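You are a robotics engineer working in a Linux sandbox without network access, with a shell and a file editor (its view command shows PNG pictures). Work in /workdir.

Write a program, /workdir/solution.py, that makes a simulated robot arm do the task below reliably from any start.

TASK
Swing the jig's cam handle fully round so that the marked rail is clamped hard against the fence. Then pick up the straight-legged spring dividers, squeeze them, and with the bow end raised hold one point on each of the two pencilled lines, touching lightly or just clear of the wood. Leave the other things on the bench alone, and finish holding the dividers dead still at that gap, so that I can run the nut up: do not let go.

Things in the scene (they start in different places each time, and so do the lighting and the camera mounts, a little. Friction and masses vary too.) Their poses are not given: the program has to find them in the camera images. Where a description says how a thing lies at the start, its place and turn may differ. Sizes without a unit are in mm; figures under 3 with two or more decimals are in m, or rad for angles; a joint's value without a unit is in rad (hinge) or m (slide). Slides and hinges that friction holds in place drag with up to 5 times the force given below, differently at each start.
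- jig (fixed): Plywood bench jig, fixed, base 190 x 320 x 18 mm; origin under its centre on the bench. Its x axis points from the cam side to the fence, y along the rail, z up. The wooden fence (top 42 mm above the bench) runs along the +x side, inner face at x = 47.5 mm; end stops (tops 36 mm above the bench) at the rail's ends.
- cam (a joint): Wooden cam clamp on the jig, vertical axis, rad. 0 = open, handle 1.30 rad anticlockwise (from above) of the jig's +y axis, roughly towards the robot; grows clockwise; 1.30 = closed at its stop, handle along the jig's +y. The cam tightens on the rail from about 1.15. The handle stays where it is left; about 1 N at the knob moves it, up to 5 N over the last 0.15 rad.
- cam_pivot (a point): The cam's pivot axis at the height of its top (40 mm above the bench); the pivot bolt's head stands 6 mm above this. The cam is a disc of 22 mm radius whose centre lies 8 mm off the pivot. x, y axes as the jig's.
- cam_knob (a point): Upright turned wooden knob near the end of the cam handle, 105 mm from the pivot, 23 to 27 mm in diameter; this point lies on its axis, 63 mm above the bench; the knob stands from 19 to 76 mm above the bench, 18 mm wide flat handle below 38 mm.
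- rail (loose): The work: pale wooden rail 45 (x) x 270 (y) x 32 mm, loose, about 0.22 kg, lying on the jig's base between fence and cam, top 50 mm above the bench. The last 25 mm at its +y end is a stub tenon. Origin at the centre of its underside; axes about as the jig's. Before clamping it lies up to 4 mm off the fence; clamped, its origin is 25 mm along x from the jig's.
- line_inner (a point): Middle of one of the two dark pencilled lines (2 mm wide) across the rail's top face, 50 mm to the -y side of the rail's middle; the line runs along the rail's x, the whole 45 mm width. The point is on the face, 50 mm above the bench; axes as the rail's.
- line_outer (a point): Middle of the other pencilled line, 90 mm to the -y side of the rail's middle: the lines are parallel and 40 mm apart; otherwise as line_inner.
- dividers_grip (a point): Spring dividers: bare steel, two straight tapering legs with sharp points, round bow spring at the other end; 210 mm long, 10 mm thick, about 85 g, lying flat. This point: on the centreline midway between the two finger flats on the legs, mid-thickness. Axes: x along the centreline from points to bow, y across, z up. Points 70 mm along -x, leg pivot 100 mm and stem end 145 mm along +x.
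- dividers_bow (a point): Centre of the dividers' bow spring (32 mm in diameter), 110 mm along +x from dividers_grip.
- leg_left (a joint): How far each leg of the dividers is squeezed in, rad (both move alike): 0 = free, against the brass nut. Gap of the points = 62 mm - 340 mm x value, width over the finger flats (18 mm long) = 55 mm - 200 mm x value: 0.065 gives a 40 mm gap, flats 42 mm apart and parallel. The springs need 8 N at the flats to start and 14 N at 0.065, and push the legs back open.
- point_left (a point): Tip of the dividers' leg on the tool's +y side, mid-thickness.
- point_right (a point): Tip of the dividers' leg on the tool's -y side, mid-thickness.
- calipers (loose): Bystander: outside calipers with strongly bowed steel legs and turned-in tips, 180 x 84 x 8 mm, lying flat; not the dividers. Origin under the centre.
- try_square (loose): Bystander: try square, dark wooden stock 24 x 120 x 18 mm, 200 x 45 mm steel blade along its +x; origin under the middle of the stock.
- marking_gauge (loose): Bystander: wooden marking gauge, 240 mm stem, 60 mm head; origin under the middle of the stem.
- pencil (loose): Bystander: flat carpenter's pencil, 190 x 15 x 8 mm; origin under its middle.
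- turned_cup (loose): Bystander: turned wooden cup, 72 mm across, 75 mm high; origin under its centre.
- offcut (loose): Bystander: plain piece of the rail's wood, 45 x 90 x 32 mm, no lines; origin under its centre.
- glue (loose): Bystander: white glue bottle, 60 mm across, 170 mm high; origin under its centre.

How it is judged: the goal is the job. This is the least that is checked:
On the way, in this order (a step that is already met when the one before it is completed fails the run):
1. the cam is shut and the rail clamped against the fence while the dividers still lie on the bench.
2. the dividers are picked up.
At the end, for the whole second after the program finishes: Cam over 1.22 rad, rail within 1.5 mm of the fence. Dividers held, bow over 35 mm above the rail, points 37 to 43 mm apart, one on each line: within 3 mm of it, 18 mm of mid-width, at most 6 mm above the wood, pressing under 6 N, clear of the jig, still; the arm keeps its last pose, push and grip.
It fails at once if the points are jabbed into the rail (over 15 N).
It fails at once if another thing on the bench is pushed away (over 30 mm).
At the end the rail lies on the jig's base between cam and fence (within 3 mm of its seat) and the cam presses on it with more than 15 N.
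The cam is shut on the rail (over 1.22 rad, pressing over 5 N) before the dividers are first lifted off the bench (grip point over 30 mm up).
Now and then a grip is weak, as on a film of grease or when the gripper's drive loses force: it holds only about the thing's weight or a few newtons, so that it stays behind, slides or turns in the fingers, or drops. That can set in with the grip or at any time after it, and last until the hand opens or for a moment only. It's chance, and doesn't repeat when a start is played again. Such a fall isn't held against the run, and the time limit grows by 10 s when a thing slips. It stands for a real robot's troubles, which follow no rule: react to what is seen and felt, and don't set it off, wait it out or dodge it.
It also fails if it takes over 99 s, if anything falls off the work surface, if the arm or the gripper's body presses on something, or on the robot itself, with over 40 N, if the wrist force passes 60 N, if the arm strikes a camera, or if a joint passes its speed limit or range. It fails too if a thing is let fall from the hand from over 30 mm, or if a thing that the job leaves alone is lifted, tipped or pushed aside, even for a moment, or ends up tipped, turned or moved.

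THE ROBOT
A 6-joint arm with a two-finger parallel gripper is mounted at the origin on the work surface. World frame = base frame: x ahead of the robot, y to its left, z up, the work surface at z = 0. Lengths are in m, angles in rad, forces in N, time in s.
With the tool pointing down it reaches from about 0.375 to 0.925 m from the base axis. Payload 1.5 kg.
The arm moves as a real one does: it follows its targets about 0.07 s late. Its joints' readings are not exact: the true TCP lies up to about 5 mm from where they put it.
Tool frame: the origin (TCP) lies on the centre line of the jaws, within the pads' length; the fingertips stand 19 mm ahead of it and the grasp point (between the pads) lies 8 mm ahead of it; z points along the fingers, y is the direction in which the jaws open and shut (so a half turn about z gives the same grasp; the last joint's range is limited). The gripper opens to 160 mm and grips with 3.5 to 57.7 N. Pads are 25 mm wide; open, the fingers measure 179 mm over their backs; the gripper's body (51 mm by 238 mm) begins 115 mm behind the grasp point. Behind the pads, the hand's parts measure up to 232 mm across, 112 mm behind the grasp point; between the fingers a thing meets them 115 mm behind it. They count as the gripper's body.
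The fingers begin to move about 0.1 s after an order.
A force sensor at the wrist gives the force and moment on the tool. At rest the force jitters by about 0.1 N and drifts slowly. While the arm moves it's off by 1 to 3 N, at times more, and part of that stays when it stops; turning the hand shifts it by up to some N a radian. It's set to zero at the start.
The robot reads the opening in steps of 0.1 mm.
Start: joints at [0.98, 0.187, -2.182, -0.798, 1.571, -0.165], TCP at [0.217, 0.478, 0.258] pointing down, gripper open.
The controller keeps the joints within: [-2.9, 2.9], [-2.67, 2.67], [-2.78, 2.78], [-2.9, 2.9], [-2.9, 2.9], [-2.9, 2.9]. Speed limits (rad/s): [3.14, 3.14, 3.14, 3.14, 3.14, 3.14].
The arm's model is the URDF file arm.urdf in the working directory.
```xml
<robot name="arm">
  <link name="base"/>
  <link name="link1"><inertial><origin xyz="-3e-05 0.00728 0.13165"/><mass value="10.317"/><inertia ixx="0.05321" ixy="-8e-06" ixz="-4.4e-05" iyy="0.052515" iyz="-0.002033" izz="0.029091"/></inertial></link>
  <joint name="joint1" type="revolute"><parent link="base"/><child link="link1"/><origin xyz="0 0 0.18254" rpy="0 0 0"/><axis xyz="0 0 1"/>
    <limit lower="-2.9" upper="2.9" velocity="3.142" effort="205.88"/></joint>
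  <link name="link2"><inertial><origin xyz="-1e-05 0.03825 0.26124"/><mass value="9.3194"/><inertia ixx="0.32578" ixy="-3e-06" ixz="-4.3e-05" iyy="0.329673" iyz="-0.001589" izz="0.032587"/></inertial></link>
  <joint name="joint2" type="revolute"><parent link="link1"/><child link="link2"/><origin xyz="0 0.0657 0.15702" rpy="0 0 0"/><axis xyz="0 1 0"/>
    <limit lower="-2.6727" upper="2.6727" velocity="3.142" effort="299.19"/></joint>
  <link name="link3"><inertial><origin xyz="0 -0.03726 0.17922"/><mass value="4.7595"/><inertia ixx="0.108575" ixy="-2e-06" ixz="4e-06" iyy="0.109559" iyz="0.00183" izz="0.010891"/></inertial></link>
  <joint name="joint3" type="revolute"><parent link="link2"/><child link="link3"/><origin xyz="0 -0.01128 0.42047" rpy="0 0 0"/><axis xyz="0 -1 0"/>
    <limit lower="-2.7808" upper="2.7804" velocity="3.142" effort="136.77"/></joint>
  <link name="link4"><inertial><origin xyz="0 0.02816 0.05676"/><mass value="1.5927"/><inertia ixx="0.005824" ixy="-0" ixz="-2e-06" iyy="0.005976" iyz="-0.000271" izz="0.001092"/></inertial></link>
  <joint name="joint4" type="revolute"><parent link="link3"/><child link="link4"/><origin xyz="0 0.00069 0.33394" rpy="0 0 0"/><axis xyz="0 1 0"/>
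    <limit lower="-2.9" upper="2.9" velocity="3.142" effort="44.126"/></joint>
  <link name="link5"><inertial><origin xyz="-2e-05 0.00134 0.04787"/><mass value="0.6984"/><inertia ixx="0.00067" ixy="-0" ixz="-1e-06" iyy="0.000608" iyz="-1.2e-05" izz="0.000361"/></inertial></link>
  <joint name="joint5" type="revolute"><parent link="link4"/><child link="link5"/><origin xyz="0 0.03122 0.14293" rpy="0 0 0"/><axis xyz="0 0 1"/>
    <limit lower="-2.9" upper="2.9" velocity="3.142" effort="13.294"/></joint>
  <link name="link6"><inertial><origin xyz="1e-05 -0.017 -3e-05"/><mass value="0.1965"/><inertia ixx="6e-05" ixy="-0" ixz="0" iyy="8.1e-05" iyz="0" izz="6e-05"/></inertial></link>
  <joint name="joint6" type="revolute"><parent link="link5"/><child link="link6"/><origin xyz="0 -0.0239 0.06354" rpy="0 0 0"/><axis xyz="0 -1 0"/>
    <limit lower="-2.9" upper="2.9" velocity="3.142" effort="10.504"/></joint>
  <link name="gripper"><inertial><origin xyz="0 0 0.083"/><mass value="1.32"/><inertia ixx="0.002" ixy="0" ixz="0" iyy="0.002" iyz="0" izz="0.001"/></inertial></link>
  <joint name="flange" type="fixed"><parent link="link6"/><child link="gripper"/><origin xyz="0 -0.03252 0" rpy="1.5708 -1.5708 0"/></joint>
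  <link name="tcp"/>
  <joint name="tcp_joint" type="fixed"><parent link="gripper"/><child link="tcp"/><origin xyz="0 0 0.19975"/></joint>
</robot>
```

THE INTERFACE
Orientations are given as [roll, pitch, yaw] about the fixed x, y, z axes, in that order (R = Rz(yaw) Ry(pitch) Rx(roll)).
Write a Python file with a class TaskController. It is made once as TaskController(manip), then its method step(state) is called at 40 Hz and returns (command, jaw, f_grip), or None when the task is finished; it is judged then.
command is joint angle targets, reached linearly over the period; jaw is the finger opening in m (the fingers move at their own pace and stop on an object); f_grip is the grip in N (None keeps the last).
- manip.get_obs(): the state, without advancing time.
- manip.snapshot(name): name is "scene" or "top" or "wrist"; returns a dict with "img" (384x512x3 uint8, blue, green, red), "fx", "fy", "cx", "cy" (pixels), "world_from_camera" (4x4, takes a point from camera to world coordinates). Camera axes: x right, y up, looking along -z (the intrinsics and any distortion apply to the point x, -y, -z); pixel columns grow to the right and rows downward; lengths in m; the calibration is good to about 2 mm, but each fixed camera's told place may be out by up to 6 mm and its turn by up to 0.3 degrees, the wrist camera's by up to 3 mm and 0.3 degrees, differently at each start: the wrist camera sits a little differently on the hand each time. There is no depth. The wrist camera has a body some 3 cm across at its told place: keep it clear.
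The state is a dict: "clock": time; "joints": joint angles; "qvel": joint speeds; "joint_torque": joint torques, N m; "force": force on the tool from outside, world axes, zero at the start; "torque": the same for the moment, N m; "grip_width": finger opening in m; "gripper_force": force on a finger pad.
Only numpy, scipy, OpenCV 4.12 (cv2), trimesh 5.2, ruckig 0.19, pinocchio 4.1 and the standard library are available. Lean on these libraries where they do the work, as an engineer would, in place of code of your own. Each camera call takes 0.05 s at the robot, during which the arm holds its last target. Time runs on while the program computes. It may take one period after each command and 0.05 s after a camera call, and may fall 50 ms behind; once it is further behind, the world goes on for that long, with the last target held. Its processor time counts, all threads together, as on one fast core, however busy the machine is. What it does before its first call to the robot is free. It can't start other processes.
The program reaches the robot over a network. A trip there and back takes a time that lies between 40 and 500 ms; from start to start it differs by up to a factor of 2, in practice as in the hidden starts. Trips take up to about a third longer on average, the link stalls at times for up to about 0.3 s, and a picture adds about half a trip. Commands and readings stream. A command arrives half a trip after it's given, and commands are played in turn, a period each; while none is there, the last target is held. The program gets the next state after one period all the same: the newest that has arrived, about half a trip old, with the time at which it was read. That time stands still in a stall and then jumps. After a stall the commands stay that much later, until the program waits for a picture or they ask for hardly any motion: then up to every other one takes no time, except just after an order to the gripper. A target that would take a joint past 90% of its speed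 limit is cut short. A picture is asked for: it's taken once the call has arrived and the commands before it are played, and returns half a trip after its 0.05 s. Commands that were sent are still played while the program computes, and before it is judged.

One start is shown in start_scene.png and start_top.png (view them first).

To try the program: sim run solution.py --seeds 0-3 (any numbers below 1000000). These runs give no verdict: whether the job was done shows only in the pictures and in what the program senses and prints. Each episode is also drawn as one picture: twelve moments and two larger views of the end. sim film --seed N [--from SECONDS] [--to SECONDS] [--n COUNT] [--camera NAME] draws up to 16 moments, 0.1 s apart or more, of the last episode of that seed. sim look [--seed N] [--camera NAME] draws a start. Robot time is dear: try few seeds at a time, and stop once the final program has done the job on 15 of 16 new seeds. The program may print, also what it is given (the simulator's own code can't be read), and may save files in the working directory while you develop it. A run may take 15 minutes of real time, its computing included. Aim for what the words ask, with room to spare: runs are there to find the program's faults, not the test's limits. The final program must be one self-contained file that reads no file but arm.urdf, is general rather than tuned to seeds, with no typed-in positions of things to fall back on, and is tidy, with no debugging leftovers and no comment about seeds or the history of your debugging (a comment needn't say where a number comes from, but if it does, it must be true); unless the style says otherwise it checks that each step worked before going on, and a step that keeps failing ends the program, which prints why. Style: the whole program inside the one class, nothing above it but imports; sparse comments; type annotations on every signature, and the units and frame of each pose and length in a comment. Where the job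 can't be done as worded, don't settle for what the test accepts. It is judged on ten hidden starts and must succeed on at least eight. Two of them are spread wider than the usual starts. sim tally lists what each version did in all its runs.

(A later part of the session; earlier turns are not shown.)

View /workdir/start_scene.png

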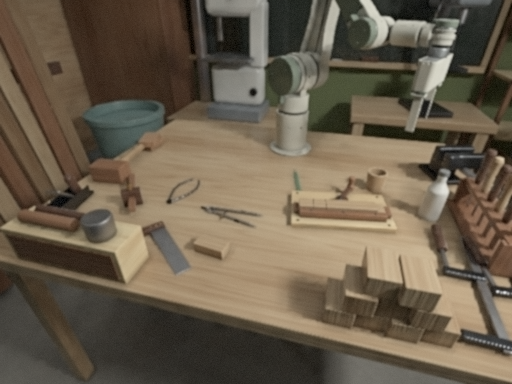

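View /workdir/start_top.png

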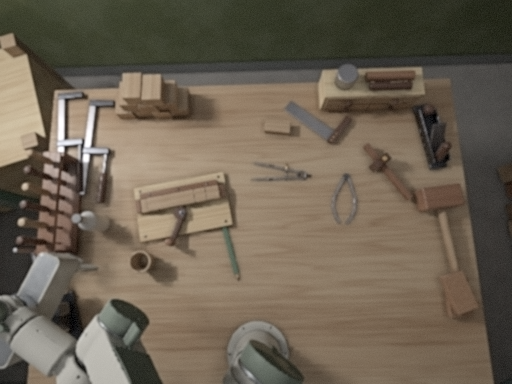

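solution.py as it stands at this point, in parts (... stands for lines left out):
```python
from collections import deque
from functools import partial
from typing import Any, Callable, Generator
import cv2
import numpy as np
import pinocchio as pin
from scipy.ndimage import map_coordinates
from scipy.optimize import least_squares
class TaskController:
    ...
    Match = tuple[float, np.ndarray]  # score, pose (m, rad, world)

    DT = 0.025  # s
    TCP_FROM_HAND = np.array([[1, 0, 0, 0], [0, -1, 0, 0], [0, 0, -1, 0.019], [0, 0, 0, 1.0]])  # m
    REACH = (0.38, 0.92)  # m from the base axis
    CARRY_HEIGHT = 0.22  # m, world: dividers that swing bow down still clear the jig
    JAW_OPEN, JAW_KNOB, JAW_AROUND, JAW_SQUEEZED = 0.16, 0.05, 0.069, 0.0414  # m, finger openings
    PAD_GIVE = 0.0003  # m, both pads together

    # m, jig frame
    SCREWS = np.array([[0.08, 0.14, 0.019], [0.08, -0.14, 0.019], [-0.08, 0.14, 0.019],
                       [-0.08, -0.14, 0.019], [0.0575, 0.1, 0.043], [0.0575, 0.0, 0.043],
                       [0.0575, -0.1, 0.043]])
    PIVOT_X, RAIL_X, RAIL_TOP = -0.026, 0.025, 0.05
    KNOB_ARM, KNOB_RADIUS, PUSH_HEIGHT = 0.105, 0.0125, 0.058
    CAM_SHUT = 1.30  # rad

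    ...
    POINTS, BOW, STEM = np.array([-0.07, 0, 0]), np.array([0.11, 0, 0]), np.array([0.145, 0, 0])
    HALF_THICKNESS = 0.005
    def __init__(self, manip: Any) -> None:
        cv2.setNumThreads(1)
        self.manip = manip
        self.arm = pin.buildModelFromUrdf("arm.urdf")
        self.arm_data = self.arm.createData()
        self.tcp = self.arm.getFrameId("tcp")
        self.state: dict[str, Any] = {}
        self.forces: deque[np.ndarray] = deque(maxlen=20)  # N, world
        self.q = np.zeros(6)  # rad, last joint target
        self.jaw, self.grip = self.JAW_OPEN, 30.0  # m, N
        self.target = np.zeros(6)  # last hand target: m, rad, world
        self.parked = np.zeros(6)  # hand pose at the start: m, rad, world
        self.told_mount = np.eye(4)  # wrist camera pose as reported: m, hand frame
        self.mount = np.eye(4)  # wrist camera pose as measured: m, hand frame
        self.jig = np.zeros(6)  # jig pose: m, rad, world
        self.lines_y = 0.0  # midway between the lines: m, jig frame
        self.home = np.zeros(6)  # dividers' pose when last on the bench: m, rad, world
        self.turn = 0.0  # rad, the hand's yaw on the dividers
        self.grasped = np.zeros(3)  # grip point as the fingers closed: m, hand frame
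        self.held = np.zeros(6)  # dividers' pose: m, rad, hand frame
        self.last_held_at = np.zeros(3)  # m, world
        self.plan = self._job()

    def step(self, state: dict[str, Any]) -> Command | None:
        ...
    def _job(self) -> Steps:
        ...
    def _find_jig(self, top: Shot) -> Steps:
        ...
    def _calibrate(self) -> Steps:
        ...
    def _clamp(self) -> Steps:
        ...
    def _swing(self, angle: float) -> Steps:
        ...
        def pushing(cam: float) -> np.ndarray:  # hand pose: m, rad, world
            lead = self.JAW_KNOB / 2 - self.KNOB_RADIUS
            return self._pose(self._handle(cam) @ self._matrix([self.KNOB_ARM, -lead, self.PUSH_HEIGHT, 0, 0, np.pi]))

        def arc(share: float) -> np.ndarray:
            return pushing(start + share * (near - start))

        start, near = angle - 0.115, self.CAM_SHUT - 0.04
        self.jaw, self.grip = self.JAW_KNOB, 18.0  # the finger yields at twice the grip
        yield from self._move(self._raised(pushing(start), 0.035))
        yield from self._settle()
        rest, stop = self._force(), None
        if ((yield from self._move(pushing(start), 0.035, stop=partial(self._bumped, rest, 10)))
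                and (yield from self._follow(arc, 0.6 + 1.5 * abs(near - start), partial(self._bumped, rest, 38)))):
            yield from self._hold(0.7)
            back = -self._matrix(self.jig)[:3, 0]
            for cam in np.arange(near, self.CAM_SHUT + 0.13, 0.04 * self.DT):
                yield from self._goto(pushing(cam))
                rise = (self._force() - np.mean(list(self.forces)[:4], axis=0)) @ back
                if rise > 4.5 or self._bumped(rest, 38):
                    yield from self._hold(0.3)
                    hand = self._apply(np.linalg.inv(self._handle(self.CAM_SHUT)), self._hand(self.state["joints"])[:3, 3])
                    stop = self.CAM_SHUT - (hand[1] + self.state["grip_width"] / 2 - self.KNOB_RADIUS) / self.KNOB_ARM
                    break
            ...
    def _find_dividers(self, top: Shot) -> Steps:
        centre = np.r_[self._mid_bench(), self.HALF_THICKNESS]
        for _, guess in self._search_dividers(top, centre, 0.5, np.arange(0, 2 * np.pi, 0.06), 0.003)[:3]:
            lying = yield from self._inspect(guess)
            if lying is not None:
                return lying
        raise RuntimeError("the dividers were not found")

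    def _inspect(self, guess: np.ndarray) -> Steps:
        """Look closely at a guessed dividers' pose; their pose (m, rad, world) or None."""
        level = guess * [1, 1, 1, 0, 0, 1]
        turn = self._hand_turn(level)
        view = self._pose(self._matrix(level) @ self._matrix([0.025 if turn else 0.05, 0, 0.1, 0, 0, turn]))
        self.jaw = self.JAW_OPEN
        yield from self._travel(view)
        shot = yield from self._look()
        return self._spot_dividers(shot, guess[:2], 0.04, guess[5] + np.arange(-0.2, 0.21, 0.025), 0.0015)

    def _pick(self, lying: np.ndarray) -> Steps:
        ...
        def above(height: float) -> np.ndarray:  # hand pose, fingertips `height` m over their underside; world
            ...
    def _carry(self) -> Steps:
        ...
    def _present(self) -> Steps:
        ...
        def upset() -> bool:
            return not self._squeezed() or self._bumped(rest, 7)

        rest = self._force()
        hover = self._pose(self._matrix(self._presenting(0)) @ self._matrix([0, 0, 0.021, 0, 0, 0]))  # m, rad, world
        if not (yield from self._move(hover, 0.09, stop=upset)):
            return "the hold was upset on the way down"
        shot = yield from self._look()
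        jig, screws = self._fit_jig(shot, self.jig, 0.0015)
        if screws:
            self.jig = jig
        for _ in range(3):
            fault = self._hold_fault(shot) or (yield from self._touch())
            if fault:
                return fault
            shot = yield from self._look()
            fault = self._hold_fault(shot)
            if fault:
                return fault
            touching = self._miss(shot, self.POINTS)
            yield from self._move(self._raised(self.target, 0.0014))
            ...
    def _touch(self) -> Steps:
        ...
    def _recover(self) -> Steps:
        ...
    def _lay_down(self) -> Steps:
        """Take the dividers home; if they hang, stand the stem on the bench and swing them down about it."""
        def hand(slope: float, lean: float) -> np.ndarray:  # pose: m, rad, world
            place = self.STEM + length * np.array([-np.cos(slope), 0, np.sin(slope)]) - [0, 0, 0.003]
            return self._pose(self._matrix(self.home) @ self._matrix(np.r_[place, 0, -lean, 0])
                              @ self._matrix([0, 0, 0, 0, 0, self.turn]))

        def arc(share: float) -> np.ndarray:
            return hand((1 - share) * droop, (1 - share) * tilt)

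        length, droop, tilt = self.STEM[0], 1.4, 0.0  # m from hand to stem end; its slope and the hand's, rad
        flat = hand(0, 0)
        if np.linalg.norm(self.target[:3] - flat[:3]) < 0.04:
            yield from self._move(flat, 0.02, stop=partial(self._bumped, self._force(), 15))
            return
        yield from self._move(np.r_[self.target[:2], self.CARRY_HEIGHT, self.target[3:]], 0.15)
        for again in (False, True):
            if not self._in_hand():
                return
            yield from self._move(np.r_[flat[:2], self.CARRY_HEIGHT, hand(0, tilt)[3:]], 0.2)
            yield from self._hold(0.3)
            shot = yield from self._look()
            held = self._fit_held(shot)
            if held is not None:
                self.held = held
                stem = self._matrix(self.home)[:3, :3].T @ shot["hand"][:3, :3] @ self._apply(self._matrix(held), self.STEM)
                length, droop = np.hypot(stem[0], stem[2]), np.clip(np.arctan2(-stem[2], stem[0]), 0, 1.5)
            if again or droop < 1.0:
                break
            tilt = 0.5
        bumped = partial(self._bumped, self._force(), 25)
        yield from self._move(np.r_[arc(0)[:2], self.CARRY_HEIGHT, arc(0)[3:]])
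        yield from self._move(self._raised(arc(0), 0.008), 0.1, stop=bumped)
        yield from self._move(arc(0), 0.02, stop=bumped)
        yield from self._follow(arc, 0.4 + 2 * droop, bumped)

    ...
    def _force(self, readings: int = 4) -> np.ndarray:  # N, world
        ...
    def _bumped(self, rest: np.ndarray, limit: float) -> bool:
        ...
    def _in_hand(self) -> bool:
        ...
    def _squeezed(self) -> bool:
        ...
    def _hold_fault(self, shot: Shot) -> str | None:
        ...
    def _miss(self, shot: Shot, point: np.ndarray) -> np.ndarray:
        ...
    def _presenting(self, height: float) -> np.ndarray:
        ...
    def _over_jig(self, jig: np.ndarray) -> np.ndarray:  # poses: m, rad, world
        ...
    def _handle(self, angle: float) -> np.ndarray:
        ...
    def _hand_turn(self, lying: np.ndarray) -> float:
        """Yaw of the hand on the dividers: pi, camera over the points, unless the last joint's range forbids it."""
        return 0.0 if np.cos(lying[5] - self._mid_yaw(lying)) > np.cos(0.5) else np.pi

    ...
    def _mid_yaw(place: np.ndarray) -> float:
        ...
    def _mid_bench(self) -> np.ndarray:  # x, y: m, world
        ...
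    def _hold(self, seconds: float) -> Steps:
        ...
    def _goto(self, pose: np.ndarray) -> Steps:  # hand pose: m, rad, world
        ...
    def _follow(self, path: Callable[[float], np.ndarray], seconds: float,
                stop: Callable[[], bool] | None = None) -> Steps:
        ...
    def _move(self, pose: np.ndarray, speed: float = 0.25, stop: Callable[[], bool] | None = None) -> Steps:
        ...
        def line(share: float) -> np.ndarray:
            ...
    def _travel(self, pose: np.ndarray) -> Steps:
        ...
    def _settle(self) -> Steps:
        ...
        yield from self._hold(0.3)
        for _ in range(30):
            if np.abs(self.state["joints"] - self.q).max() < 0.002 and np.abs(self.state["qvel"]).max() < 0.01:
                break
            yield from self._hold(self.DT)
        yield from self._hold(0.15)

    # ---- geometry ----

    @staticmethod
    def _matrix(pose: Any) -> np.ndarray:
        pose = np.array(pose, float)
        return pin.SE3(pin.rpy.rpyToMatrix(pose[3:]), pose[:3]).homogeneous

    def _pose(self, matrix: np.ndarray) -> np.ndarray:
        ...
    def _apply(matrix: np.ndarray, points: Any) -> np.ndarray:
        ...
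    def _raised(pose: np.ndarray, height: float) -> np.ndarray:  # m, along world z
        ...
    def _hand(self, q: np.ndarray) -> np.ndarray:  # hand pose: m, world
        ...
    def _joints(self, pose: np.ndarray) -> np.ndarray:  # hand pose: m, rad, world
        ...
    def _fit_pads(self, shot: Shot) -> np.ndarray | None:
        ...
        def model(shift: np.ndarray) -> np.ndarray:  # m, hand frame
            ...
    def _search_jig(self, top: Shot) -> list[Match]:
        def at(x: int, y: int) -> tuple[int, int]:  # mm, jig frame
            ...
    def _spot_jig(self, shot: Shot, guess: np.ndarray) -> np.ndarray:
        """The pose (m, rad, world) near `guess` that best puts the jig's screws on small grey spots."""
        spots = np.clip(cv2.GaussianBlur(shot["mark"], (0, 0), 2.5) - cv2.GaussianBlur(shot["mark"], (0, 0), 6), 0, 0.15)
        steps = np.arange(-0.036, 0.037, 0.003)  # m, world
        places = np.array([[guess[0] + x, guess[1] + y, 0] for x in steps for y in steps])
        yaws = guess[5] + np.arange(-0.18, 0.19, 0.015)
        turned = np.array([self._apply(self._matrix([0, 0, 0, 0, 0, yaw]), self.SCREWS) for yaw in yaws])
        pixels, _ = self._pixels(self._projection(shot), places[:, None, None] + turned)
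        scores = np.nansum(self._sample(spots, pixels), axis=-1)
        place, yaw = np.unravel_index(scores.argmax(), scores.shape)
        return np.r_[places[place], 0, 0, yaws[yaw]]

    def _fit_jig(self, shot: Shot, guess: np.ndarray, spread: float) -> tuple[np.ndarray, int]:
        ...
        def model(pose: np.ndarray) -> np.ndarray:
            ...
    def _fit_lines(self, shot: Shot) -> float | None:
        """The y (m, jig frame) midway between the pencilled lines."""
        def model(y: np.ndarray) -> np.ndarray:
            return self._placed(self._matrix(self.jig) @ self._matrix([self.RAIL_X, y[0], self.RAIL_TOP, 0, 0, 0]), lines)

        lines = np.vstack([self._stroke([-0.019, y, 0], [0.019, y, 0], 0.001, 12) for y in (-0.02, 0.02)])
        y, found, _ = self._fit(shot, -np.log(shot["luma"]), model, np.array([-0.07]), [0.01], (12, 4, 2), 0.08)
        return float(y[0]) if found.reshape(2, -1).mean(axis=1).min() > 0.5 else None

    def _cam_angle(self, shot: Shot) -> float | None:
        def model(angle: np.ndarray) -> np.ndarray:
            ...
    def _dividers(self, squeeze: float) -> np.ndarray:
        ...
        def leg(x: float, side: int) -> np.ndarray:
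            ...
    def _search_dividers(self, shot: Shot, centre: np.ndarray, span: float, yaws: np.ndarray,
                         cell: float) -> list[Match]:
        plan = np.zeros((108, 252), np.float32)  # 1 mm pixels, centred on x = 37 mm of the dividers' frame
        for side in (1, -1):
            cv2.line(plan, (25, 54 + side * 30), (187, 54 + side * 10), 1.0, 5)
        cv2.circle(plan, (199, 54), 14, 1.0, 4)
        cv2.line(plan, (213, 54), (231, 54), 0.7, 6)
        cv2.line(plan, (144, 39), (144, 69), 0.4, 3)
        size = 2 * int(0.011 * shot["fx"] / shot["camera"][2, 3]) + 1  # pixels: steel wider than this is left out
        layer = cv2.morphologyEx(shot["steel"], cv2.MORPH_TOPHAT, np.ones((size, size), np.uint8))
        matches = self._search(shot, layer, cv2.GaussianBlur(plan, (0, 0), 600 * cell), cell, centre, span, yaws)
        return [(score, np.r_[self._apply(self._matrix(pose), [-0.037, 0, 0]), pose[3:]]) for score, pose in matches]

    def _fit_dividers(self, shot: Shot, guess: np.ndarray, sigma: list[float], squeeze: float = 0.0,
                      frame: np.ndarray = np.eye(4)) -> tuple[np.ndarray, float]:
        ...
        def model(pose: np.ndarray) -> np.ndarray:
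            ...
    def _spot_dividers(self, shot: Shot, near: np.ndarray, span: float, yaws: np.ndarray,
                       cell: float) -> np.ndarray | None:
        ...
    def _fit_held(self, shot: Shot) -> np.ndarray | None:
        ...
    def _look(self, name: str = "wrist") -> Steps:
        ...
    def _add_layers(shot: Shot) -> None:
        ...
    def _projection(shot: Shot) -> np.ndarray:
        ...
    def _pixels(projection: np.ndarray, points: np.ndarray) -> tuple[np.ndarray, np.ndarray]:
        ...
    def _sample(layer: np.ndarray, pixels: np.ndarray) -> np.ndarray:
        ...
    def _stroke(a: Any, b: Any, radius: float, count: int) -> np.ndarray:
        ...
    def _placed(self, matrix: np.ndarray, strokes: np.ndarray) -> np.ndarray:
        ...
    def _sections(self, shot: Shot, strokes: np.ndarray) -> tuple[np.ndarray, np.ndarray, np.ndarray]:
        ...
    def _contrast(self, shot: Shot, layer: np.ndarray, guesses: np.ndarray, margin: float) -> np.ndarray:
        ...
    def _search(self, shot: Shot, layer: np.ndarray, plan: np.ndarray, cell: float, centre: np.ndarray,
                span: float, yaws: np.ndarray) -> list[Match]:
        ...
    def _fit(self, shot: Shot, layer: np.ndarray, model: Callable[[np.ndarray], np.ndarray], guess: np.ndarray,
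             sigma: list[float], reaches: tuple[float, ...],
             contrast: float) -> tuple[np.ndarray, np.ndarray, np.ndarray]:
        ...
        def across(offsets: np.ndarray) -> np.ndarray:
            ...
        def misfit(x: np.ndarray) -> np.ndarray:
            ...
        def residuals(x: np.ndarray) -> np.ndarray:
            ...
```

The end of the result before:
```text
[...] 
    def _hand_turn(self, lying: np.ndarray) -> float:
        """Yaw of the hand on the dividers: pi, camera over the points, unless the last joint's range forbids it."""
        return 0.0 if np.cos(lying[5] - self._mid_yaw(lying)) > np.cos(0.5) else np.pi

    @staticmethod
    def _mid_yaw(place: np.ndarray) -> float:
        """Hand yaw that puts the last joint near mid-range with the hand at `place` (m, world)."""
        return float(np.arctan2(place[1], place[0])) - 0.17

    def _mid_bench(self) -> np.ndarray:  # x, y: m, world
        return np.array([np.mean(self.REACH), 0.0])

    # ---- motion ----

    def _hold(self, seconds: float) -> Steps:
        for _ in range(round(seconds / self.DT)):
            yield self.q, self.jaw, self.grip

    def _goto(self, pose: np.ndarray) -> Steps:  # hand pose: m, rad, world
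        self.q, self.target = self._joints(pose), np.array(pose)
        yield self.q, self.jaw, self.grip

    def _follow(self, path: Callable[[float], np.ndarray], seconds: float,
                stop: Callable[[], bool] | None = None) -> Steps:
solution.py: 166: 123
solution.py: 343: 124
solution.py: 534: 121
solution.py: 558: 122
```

```bash
cd /workdir; python - <<'E'
s=open('solution.py').read()
def rep(a,b):
    global s
    assert s.count(a)==1,(a,s.count(a)); s=s.replace(a,b)
rep('''                    hand = self._apply(np.linalg.inv(self._handle(self.CAM_SHUT)), self._hand(self.state["joints"])[:3, 3])
                    stop = self.CAM_SHUT - (hand[1] + self.state["grip_width"] / 2 - self.KNOB_RADIUS) / self.KNOB_ARM
''','''                    hand = np.linalg.inv(self._handle(self.CAM_SHUT)) @ self._hand(self.state["joints"])
                    short = hand[1, 3] + self.state["grip_width"] / 2 - self.KNOB_RADIUS  # m, shut handle's frame
                    stop = self.CAM_SHUT - short / self.KNOB_ARM
''')
rep('''                stem = self._matrix(self.home)[:3, :3].T @ shot["hand"][:3, :3] @ self._apply(self._matrix(held), self.STEM)
''','''                axes = self._matrix(self.home)[:3, :3].T @ shot["hand"][:3, :3]
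                stem = axes @ self._apply(self._matrix(held), self.STEM)  # m from the hand, home's axes
''')
rep('''        spots = np.clip(cv2.GaussianBlur(shot["mark"], (0, 0), 2.5) - cv2.GaussianBlur(shot["mark"], (0, 0), 6), 0, 0.15)
''','''        fine, coarse = (cv2.GaussianBlur(shot["mark"], (0, 0), sigma) for sigma in (2.5, 6))
        spots = np.clip(fine - coarse, 0, 0.15)
''')
rep('''        def model(y: np.ndarray) -> np.ndarray:
            return self._placed(self._matrix(self.jig) @ self._matrix([self.RAIL_X, y[0], self.RAIL_TOP, 0, 0, 0]), lines)
''','''        def model(y: np.ndarray) -> np.ndarray:
            spot = self._matrix([self.RAIL_X, y[0], self.RAIL_TOP, 0, 0, 0])  # m, jig frame
            return self._placed(self._matrix(self.jig) @ spot, lines)
''')
rep("    # ---- geometry ----","    # ---- geometry: m and rad, in the frame of the pose or matrix given ----")
rep("    PAD_GIVE = 0.0003  # m, both pads together","    PAD_GIVE = 0.0003  # m across the jaws, both pads together")
rep("# m, jig frame\n    SCREWS","# m, jig frame\n    SCREWS")
rep("centre = np.r_[self._mid_bench(), self.HALF_THICKNESS]\n","centre = np.r_[self._mid_bench(), self.HALF_THICKNESS]  # m, world\n")
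rep('''        level = guess * [1, 1, 1, 0, 0, 1]
''','''        level = guess * [1, 1, 1, 0, 0, 1]  # this and the hand's view pose: m, rad, world
''')
rep("lead = self.JAW_KNOB / 2 - self.KNOB_RADIUS\n","lead = self.JAW_KNOB / 2 - self.KNOB_RADIUS  # m ahead of the knob, handle frame\n")
rep("        flat = hand(0, 0)\n","        flat = hand(0, 0)  # m, rad, world\n")
rep("touching = self._miss(shot, self.POINTS)\n","touching = self._miss(shot, self.POINTS)  # m, jig axes\n")
rep('''                         cell: float) -> list[Match]:
        plan = np.zeros((108''','''                         cell: float) -> list[Match]:
        """Likely dividers' poses within `span` m of `centre` (m, world), sought in `cell` m steps."""
        plan = np.zeros((108''')
rep('''        """Yaw of the hand on the dividers: pi, camera over the points, unless the last joint's range forbids it."""''',
'''        """Hand's yaw on dividers at `lying` (m, rad, world): pi, camera over the points, if the last joint allows."""''')
rep("        self.state: dict","        self.state: dict")
open('solution.py','w').write(s)
E
awk 'length>120{print FNR": "length}' solution.py; sed -n 425,800p solution.py; sim run solution.py --seeds 200-207
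```

```text

    def _follow(self, path: Callable[[float], np.ndarray], seconds: float,
                stop: Callable[[], bool] | None = None) -> Steps:
        """Minimum-jerk move through the hand poses path(0..1); False if `stop` cut it short."""
        count = int(np.ceil(seconds / self.DT))
        for u in np.arange(1, count + 1) / count:
            if stop and stop():
                return False
            yield from self._goto(path(u ** 3 * (10 - 15 * u + 6 * u * u)))
        return True

    def _move(self, pose: np.ndarray, speed: float = 0.25, stop: Callable[[], bool] | None = None) -> Steps:
        """Straight move to a hand pose (m, rad, world) at a mean speed of at most `speed` m/s."""
        def line(share: float) -> np.ndarray:
            return start + share * change

        start, change = self.target, pose - self.target
        length, wrist = np.linalg.norm(change[:3]), change[5] - self._mid_yaw(pose) + self._mid_yaw(start)
        angle = np.abs(np.r_[change[3:], wrist]).max()
        if max(length, angle) < 1e-6:
            return True
        seconds = max(length / speed, angle, np.sqrt(length / 0.12), np.sqrt(angle), 0.3)
        return (yield from self._follow(line, seconds, stop))

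    def _travel(self, pose: np.ndarray) -> Steps:
        """Go to a hand pose (m, rad, world) over the things on the bench."""
        height = max(self.target[2], pose[2], 0.1)  # m, world
        for corner in (np.r_[self.target[:2], height, self.target[3:]], np.r_[pose[:2], height, pose[3:]], pose):
            yield from self._move(corner)

    def _settle(self) -> Steps:
        """Wait until the readings are from after the last move and show the arm at rest."""
        yield from self._hold(0.3)
        for _ in range(30):
            if np.abs(self.state["joints"] - self.q).max() < 0.002 and np.abs(self.state["qvel"]).max() < 0.01:
                break
            yield from self._hold(self.DT)
        yield from self._hold(0.15)

    # ---- geometry: m and rad, in the frame of the pose or matrix given ----

    @staticmethod
    def _matrix(pose: Any) -> np.ndarray:
        pose = np.array(pose, float)
        return pin.SE3(pin.rpy.rpyToMatrix(pose[3:]), pose[:3]).homogeneous

    def _pose(self, matrix: np.ndarray) -> np.ndarray:
        """The yaw is unwrapped so that a straight move stays within the last joint's range."""
        roll, pitch, yaw = pin.rpy.matrixToRpy(matrix[:3, :3])
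        middle = self._mid_yaw(matrix[:3, 3])
        return np.r_[matrix[:3, 3], roll, pitch, middle + (yaw - middle + np.pi) % (2 * np.pi) - np.pi]

    @staticmethod
    def _apply(matrix: np.ndarray, points: Any) -> np.ndarray:
        return np.asarray(points) @ matrix[:3, :3].T + matrix[:3, 3]

    @staticmethod
    def _raised(pose: np.ndarray, height: float) -> np.ndarray:  # m, along world z
        return pose + [0, 0, height, 0, 0, 0]

    def _hand(self, q: np.ndarray) -> np.ndarray:  # hand pose: m, world
        pin.framesForwardKinematics(self.arm, self.arm_data, np.asarray(q, float))
        return self.arm_data.oMf[self.tcp].homogeneous @ self.TCP_FROM_HAND

    def _joints(self, pose: np.ndarray) -> np.ndarray:  # hand pose: m, rad, world
        goal = pin.SE3(self._matrix(pose) @ np.linalg.inv(self.TCP_FROM_HAND))
        q = self.q.copy()
        for _ in range(20):
            pin.framesForwardKinematics(self.arm, self.arm_data, q)
            error = pin.log6(self.arm_data.oMf[self.tcp].actInv(goal)).vector
            if np.abs(error).max() < 1e-7:
                break
            jacobian = pin.computeFrameJacobian(self.arm, self.arm_data, q, self.tcp)
            q += np.linalg.lstsq(jacobian, error, rcond=1e-4)[0]
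        if np.abs(error).max() > 1e-4 or (np.abs(q) > self.arm.upperPositionLimit - 0.02).any():
            raise RuntimeError(f"the hand cannot reach {np.round(pose, 3)}")
        return q

    # ---- the things in the pictures ----

    def _fit_pads(self, shot: Shot) -> np.ndarray | None:
        """How far (m, hand frame) the open pads are seen from where they should be."""
        def model(shift: np.ndarray) -> np.ndarray:  # m, hand frame
            return self._placed(shot["hand"] @ self._matrix(np.r_[shift, 0, 0, 0]), pads)

        y = self.JAW_OPEN / 2  # m, hand frame
        pads = np.vstack([self._stroke([-0.011, y, 0.002], [0.011, y, 0.002], 0, 14),
                          self._stroke([-0.0125, y, 0.045], [-0.0125, y, 0.005], 0, 14),
                          self._stroke([0.011, -y, 0.002], [-0.011, -y, 0.002], 0, 14),
                          self._stroke([-0.0125, -y, 0.005], [-0.0125, -y, 0.045], 0, 14)])
        shift, found, _ = self._fit(shot, -shot["luma"], model, np.zeros(3), [0.004] * 3, (14, 6, 3, 2), 10)
        return shift if found.reshape(4, -1).mean(axis=1).min() > 0.4 else None

    def _search_jig(self, top: Shot) -> list[Match]:
        def at(x: int, y: int) -> tuple[int, int]:  # mm, jig frame
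            return x + 120, y + 180

        plan = np.zeros((360, 240), np.float32)  # redness of base, end stops, fence, rail, cam, handle, bolt
        cv2.rectangle(plan, at(-95, -160), at(95, 160), -0.3, -1)
        cv2.rectangle(plan, at(2, -152), at(47, 152), 0.4, -1)
        cv2.rectangle(plan, at(47, -135), at(68, 135), 0.4, -1)
        cv2.rectangle(plan, at(0, -137), at(45, 137), 0.0, -1)
        cv2.circle(plan, at(-25, 7), 22, 0.25, -1)
        cv2.line(plan, at(-26, 0), at(-120, 40), 0.18, 22)
        cv2.circle(plan, at(-26, 0), 8, -0.5, -1)
        layer = top["red"] - cv2.GaussianBlur(top["red"], (0, 0), 5)
        return self._search(top, layer, plan - cv2.GaussianBlur(plan, (0, 0), 17), 0.004,
                            np.r_[self._mid_bench(), 0.035], 0.5, np.arange(-1, 1.01, 0.06))

    def _spot_jig(self, shot: Shot, guess: np.ndarray) -> np.ndarray:
        """The pose (m, rad, world) near `guess` that best puts the jig's screws on small grey spots."""
        fine, coarse = (cv2.GaussianBlur(shot["mark"], (0, 0), sigma) for sigma in (2.5, 6))
        spots = np.clip(fine - coarse, 0, 0.15)
        steps = np.arange(-0.036, 0.037, 0.003)  # m, world
        places = np.array([[guess[0] + x, guess[1] + y, 0] for x in steps for y in steps])
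        yaws = guess[5] + np.arange(-0.18, 0.19, 0.015)
        turned = np.array([self._apply(self._matrix([0, 0, 0, 0, 0, yaw]), self.SCREWS) for yaw in yaws])
        pixels, _ = self._pixels(self._projection(shot), places[:, None, None] + turned)
        scores = np.nansum(self._sample(spots, pixels), axis=-1)
        place, yaw = np.unravel_index(scores.argmax(), scores.shape)
        return np.r_[places[place], 0, 0, yaws[yaw]]

    def _fit_jig(self, shot: Shot, guess: np.ndarray, spread: float) -> tuple[np.ndarray, int]:
        """Jig pose (m, rad, world), within about `spread` m of `guess`, and the number of screws seen."""
        def model(pose: np.ndarray) -> np.ndarray:
            return self._placed(self._matrix(pose), screws)

        spokes = 1e-3 * np.array([[np.cos(a), np.sin(a), 0] for a in np.arange(4) * np.pi / 4])
        screws = np.vstack([self._stroke(c - d, c + d, 0.004, 1) for c in self.SCREWS for d in spokes])
        sigma = [spread, spread, spread, 0.002, 0.002, 3 * spread]
        pose, found, _ = self._fit(shot, shot["mark"], model, guess * [1, 1, 1, 0, 0, 1], sigma, (8, 4, 3), 0.06)
        return pose, int((found.reshape(-1, 4).sum(axis=1) >= 3).sum())

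    def _fit_lines(self, shot: Shot) -> float | None:
        """The y (m, jig frame) midway between the pencilled lines."""
        def model(y: np.ndarray) -> np.ndarray:
            spot = self._matrix([self.RAIL_X, y[0], self.RAIL_TOP, 0, 0, 0])  # m, jig frame
            return self._placed(self._matrix(self.jig) @ spot, lines)

        lines = np.vstack([self._stroke([-0.019, y, 0], [0.019, y, 0], 0.001, 12) for y in (-0.02, 0.02)])
        y, found, _ = self._fit(shot, -np.log(shot["luma"]), model, np.array([-0.07]), [0.01], (12, 4, 2), 0.08)
        return float(y[0]) if found.reshape(2, -1).mean(axis=1).min() > 0.5 else None

    def _cam_angle(self, shot: Shot) -> float | None:
        def model(angle: np.ndarray) -> np.ndarray:
            return self._placed(self._handle(angle[0]), bar)

        bar = self._stroke([0.03, 0, 0.034], [0.085, 0, 0.034], 0.009, 20)  # m, handle frame
        layer, angles = cv2.GaussianBlur(shot["red"], (0, 0), 1.5), np.arange(-0.1, 1.4, 0.02)[:, None]
        scores = self._contrast(shot, layer, np.array([model(angle) for angle in angles]), 0.006)
        angle, found, _ = self._fit(shot, layer, model, angles[scores.argmax()], [0.2], (8, 4), 0.015)
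        return float(angle[0]) if found.mean() > 0.4 else None

    def _dividers(self, squeeze: float) -> np.ndarray:
        """Strokes of the dividers (m, their own frame) with the legs squeezed in by `squeeze` rad."""
        def leg(x: float, side: int) -> np.ndarray:
            y = 0.0226 - 0.1243 * x
            return np.array([x - squeeze * (y - 0.01), side * (y - squeeze * (0.1 - x)), 0])

        ring = [self.BOW + [0.0138 * np.cos(a), 0.0138 * np.sin(a), 0] for a in np.arange(12) * np.pi / 6]
        parts = [self._stroke(leg(a, side), leg(b, side), radius, count) for side in (1, -1)
                 for a, b, radius, count in ((-0.065, -0.048, 0.0018, 6), (-0.048, -0.012, 0.003, 12),
                                             (0.012, 0.047, 0.003, 12), (0.063, 0.09, 0.003, 9))]
        parts += [self._stroke(ring[i], ring[i + 1], 0.0022, 2) for i in (1, 2, 3, 8, 9, 10)]
        parts.append(self._stroke([0.127, 0, 0], [0.143, 0, 0], 0.004, 5))
        parts.append(self._stroke([0.0547, -0.006, 0], [0.0547, 0.006, 0], 0.0018, 8))
        parts += [self._stroke(leg(-0.0685, side) + [0, 1e-4, 0], leg(-0.0685, side) - [0, 1e-4, 0], 0, 3)
                  for side in (1, -1)]
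        return np.vstack(parts)

    def _search_dividers(self, shot: Shot, centre: np.ndarray, span: float, yaws: np.ndarray,
                         cell: float) -> list[Match]:
        """Likely dividers' poses within `span` m of `centre` (m, world), sought in `cell` m steps."""
        plan = np.zeros((108, 252), np.float32)  # 1 mm pixels, centred on x = 37 mm of the dividers' frame
        for side in (1, -1):
            cv2.line(plan, (25, 54 + side * 30), (187, 54 + side * 10), 1.0, 5)
        cv2.circle(plan, (199, 54), 14, 1.0, 4)
        cv2.line(plan, (213, 54), (231, 54), 0.7, 6)
        cv2.line(plan, (144, 39), (144, 69), 0.4, 3)
        size = 2 * int(0.011 * shot["fx"] / shot["camera"][2, 3]) + 1  # pixels: steel wider than this is left out
        layer = cv2.morphologyEx(shot["steel"], cv2.MORPH_TOPHAT, np.ones((size, size), np.uint8))
        matches = self._search(shot, layer, cv2.GaussianBlur(plan, (0, 0), 600 * cell), cell, centre, span, yaws)
        return [(score, np.r_[self._apply(self._matrix(pose), [-0.037, 0, 0]), pose[3:]]) for score, pose in matches]

    def _fit_dividers(self, shot: Shot, guess: np.ndarray, sigma: list[float], squeeze: float = 0.0,
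                      frame: np.ndarray = np.eye(4)) -> tuple[np.ndarray, float]:
        """Dividers' pose (m, rad, in `frame`) and the share of their outline in view that matches."""
        def model(pose: np.ndarray) -> np.ndarray:
            return self._placed(frame @ self._matrix(pose), strokes)

        strokes = self._dividers(squeeze)
        pose, found, visible = self._fit(shot, shot["steel"], model, guess, sigma, (8, 4, 2.5, 2.5), 0.05)
        return pose, found.sum() / max(visible.sum(), 60)

    def _spot_dividers(self, shot: Shot, near: np.ndarray, span: float, yaws: np.ndarray,
                       cell: float) -> np.ndarray | None:
        """Pose (m, rad, world) of loose dividers within `span` m of `near`, on the bench or fallen on the jig."""
        best, least = None, 0.55
        for height in (self.HALF_THICKNESS, 0.03, 0.055):  # m, world
            on_bench = height == self.HALF_THICKNESS
            sigma = [0.01, 0.01, 0.005, 0.002, 0.002, 0.05] if on_bench else [0.01, 0.01, 0.02, 0.1, 0.2, 0.05]
            for _, guess in self._search_dividers(shot, np.r_[near, height], span, yaws, cell)[:2]:
                pose, share = self._fit_dividers(shot, guess, sigma)
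                if on_bench and abs(pose[2] - height) > 0.009:
                    continue
                if on_bench and share > 0.8:
                    return pose
                if share > least:
                    best, least = pose, share + 0.05
        return best

    def _fit_held(self, shot: Shot) -> np.ndarray | None:
        """Pose (m, rad, hand frame) of the dividers between the pads, however they have turned or slid."""
        squeeze = max(0.055 - self.PAD_GIVE - self.state["grip_width"], 0) / 0.2
        sigma = [0.003, 0.0007, 0.001, 0.005, 0.1, 0.02]
        pose, share = self._fit_dividers(shot, np.r_[self.grasped, 0, self.held[4], self.turn], sigma, squeeze,
                                         shot["hand"])
        if share > 0.85:
            return pose
        guesses = [np.r_[self._apply(self._matrix([0, 0, 0.003, 0, pitch, self.turn]), [along, 0, across]),
                         0, pitch, self.turn]
                   for pitch in np.arange(-0.4, 2.3, 0.06)
                   for along in np.arange(-0.008, 0.041, 0.004) for across in (-0.005, 0, 0.005)]
        strokes = self._dividers(squeeze)[::2]
        placed = np.array([self._placed(shot["hand"] @ self._matrix(guess), strokes) for guess in guesses])
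        share += 0.05
        for index in np.argsort(-self._contrast(shot, shot["steel"], placed, 0.003))[:3]:
            other, other_share = self._fit_dividers(shot, guesses[index], [0.005, 0.001, 0.005, 0.03, 0.1, 0.03],
                                                    squeeze, shot["hand"])
            if other_share > share:
                pose, share = other, other_share
        return pose if share > 0.5 else None

    # ---- picture tools ----

    def _look(self, name: str = "wrist") -> Steps:
        yield from self._hold(0.2)
        shot = dict(self.manip.snapshot(name))
        shot["camera"] = np.asarray(shot["world_from_camera"])  # m, world
        if name == "wrist":
            shot["hand"] = shot["camera"] @ np.linalg.inv(self.told_mount)  # m, world
            shot["camera"] = shot["hand"] @ self.mount
        self._add_layers(shot)
        yield from self._hold(self.DT)
        return shot

    @staticmethod
    def _add_layers(shot: Shot) -> None:
        blue, green, red = cv2.split(shot["img"].astype(np.float32))
        shot["luma"] = 0.114 * blue + 0.587 * green + 0.299 * red + 8
        smooth = cv2.GaussianBlur(shot["luma"], (0, 0), 3)  # colour is blurrier than brightness
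        warmth = (red - blue) / smooth
        shot["steel"] = np.clip(1 - warmth / np.median(warmth[warmth > 0.15]), 0.1, 1.0)
        shot["mark"] = -np.log(np.maximum(red - 0.75 * blue, 0) + 15)
        shot["red"] = 4 * (red - green) / smooth

    @staticmethod
    def _projection(shot: Shot) -> np.ndarray:
        lens = np.array([[shot["fx"], 0, -shot["cx"]], [0, -shot["fy"], -shot["cy"]], [0, 0, -1]])
        return lens @ np.linalg.inv(shot["camera"])[:3]

    @staticmethod
    def _pixels(projection: np.ndarray, points: np.ndarray) -> tuple[np.ndarray, np.ndarray]:
        """Column and row, and depth in m, of points (m, world)."""
        rays = points @ projection[:, :3].T + projection[:, 3]
        return rays[..., :2] / rays[..., 2:], rays[..., 2]

    @staticmethod
    def _sample(layer: np.ndarray, pixels: np.ndarray) -> np.ndarray:
        return map_coordinates(layer, [pixels[..., 1], pixels[..., 0]], order=1, cval=np.nan)

    @staticmethod
    def _stroke(a: Any, b: Any, radius: float, count: int) -> np.ndarray:
        """Rows [point, direction, radius] (m) along a bar; radius 0 is an edge with the thing on its left."""
        a, b = np.array(a, float), np.array(b, float)
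        points = a + (np.arange(count)[:, None] + 0.5) / count * (b - a)
        return np.c_[points, np.tile(np.r_[(b - a) / np.linalg.norm(b - a), radius], (count, 1))]

    def _placed(self, matrix: np.ndarray, strokes: np.ndarray) -> np.ndarray:
        return np.hstack([self._apply(matrix, strokes[:, :3]), strokes[:, 3:6] @ matrix[:3, :3].T, strokes[:, 6:]])

    def _sections(self, shot: Shot, strokes: np.ndarray) -> tuple[np.ndarray, np.ndarray, np.ndarray]:
        """Centre pixel, unit normal and pixels per m of strokes (m, world)."""
        projection = self._projection(shot)
        centre, depth = self._pixels(projection, strokes[..., :3])
        along = self._pixels(projection, strokes[..., :3] + 1e-4 * strokes[..., 3:6])[0] - centre
        normal = along[..., ::-1] * [1, -1] / np.linalg.norm(along, axis=-1, keepdims=True)
        return centre, normal, shot["fx"] / depth

    def _contrast(self, shot: Shot, layer: np.ndarray, guesses: np.ndarray, margin: float) -> np.ndarray:
        """How far each set of strokes (m, world) stands out from the layer `margin` m to both its sides."""
        centre, normal, scale = self._sections(shot, guesses)
        side = normal * (scale * (guesses[..., 6] + margin))[..., None]
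        layer = cv2.GaussianBlur(layer, (0, 0), 1.5)
        flanks = np.maximum(self._sample(layer, centre + side), self._sample(layer, centre - side))
        return np.nan_to_num(self._sample(layer, centre) - flanks).sum(axis=1)

    def _search(self, shot: Shot, layer: np.ndarray, plan: np.ndarray, cell: float, centre: np.ndarray,
                span: float, yaws: np.ndarray) -> list[Match]:
        """Match a plan view (1 mm pixels) in `cell` m steps within `span` m of `centre` (m, world).

        Returns distinct matches within the arm's reach, best first.
        """
        template = cv2.resize(plan, None, fx=0.001 / cell, fy=0.001 / cell, interpolation=cv2.INTER_AREA)
        margin = int(span / cell)
        size = np.array(template.shape[1::-1]) + 2 * margin
        corner = -cell * (size - 1) / 2
        grid = np.array([[cell, 0, corner[0]], [0, cell, corner[1]], [0, 0, 0], [0, 0, 1]])
        dither = 0.02 * (np.indices(size[::-1]).sum(axis=0) % 2).astype(np.float32)  # or blank areas match anything
        projection, scores, poses = self._projection(shot), [], []
        for yaw in yaws:
            frame = self._matrix(np.r_[centre, 0, 0, yaw])
            view = cv2.warpPerspective(layer, projection @ frame @ grid, tuple(size.tolist()),
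                                       flags=cv2.INTER_LINEAR | cv2.WARP_INVERSE_MAP,
                                       borderMode=cv2.BORDER_REPLICATE)
            _, score, _, at = cv2.minMaxLoc(cv2.matchTemplate(view + dither, template, cv2.TM_CCOEFF_NORMED))
            scores.append(score)
            poses.append(np.r_[self._apply(frame, np.r_[(np.array(at) - margin) * cell, 0]), 0, 0, yaw])
        matches = []
        for index in np.argsort(scores)[::-1]:
            pose = poses[index]
            if (self.REACH[0] < np.linalg.norm(pose[:2]) < self.REACH[1] and pose[0] > 0
                    and all(np.linalg.norm(pose[:2] - other[:2]) > 0.05 for _, other in matches)):
                matches.append((scores[index], pose))
        return matches

    def _fit(self, shot: Shot, layer: np.ndarray, model: Callable[[np.ndarray], np.ndarray], guess: np.ndarray,
             sigma: list[float], reaches: tuple[float, ...],
             contrast: float) -> tuple[np.ndarray, np.ndarray, np.ndarray]:
        """Fit the parameters of a stroke model (m, world) to the bars and edges of a layer.

        `sigma` is each parameter's prior spread, `reaches` the search widths in pixels, pass by pass.
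        Returns the parameters, and for each stroke row whether it was found and whether it is in view.
        """
        def across(offsets: np.ndarray) -> np.ndarray:
            return self._sample(layer, centre[:, None] + offsets[..., None] * normal[:, None])

        def misfit(x: np.ndarray) -> np.ndarray:
            return ((self._pixels(projection, model(guess + x * sigma)[:, :3])[0] - seen) * normal).sum(axis=1)

        def residuals(x: np.ndarray) -> np.ndarray:
            error = misfit(x)[valid] / max(0.4, reach / 6)
            return np.r_[error / (1 + error ** 2) ** 0.375, x]

        projection, layer, x = self._projection(shot), cv2.GaussianBlur(layer, (0, 0), 0.7), np.zeros(len(guess))
        for reach in reaches:
            strokes = model(guess + x * sigma)
            centre, normal, scale = self._sections(shot, strokes)
            half, shifts = (scale * strokes[:, 6])[:, None], np.arange(-reach, reach + 0.01, 0.25)
            rise = across(shifts - half + 1) - across(shifts - half - 1)
            fall = np.where(half > 0, across(shifts + half - 1) - across(shifts + half + 1), rise)
            response = np.nan_to_num(np.sqrt(np.maximum(rise, 0) * np.maximum(fall, 0)))
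            best, peak = response.argmax(axis=1), response.max(axis=1)
            weight = np.maximum(response - 0.8 * peak[:, None], 0) * (np.abs(shifts - shifts[best, None]) <= 1.5)
            seen = centre + (weight @ shifts / (weight.sum(axis=1) + 1e-12))[:, None] * normal
            valid = (peak > contrast) & (best > 0) & (best < len(shifts) - 1)
            x = least_squares(residuals, x, method="lm", xtol=1e-4, ftol=1e-4, max_nfev=120).x
        return guess + x * sigma, valid & (np.abs(misfit(x)) < 1.3), np.isfinite(rise + fall).all(axis=1)
seed 200: ran (43.5 s, 0.43 s of it while the program computed)
  peaks (forces smoothed over 0.04 s; joint_speed as a share of its limit): {'wrist_N': 22.11, 'joint_speed': 0.6}
  printed:
    Done: the rail is clamped and the dividers are held on the lines.
seed 201: ran (8.15 s, 0.07 s of it while the program computed)
  peaks (forces smoothed over 0.04 s; joint_speed as a share of its limit): {'wrist_N': 2.97, 'joint_speed': 0.24}
  printed:
    Stopped: the wrist camera cannot make out the pads.
seed 202: ran (43.25 s, 0.38 s of it while the program computed)
  peaks (forces smoothed over 0.04 s; joint_speed as a share of its limit): {'wrist_N': 21.61, 'joint_speed': 0.6}
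  printed:
    Done: the rail is clamped and the dividers are held on the lines.
seed 203: ran (43.27 s, 0.42 s of it while the program computed)
  peaks (forces smoothed over 0.04 s; joint_speed as a share of its limit): {'wrist_N': 28.32, 'joint_speed': 0.6}
  printed:
    Done: the rail is clamped and the dividers are held on the lines.
seed 204: ran (42.82 s, 0.38 s of it while the program computed)
  peaks (forces smoothed over 0.04 s; joint_speed as a share of its limit): {'wrist_N': 18.82, 'joint_speed': 0.6}
  printed:
    Done: the rail is clamped and the dividers are held on the lines.
seed 205: ran (43.6 s, 0.46 s of it while the program computed)
  peaks (forces smoothed over 0.04 s; joint_speed as a share of its limit): {'wrist_N': 20.56, 'joint_speed': 0.59}
  printed:
    Done: the rail is clamped and the dividers are held on the lines.
seed 206: ran (48.7 s, 0.38 s of it while the program computed)
  peaks (forces smoothed over 0.04 s; joint_speed as a share of its limit): {'wrist_N': 20.21, 'joint_speed': 0.59}
  printed:
    Done: the rail is clamped and the dividers are held on the lines.
seed 207: ran (45.41 s, 0.39 s of it while the program computed)
  peaks (forces smoothed over 0.04 s; joint_speed as a share of its limit): {'wrist_N': 21.25, 'joint_speed': 0.59}
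  printed:
    Done: the rail is clamped and the dividers are held on the lines.
seed 200 drawn, picture: /workdir/pics/film_34_200.png
seed 201 drawn, picture: /workdir/pics/film_34_201.png
seed 202 drawn, picture: /workdir/pics/film_34_202.png
seed 203 drawn, picture: /workdir/pics/film_34_203.png
seed 204 drawn, picture: /workdir/pics/film_34_204.png
seed 205 drawn, picture: /workdir/pics/film_34_205.png
seed 206 drawn, picture: /workdir/pics/film_34_206.png
seed 207 drawn, picture: /workdir/pics/film_34_207.png
8 run
```

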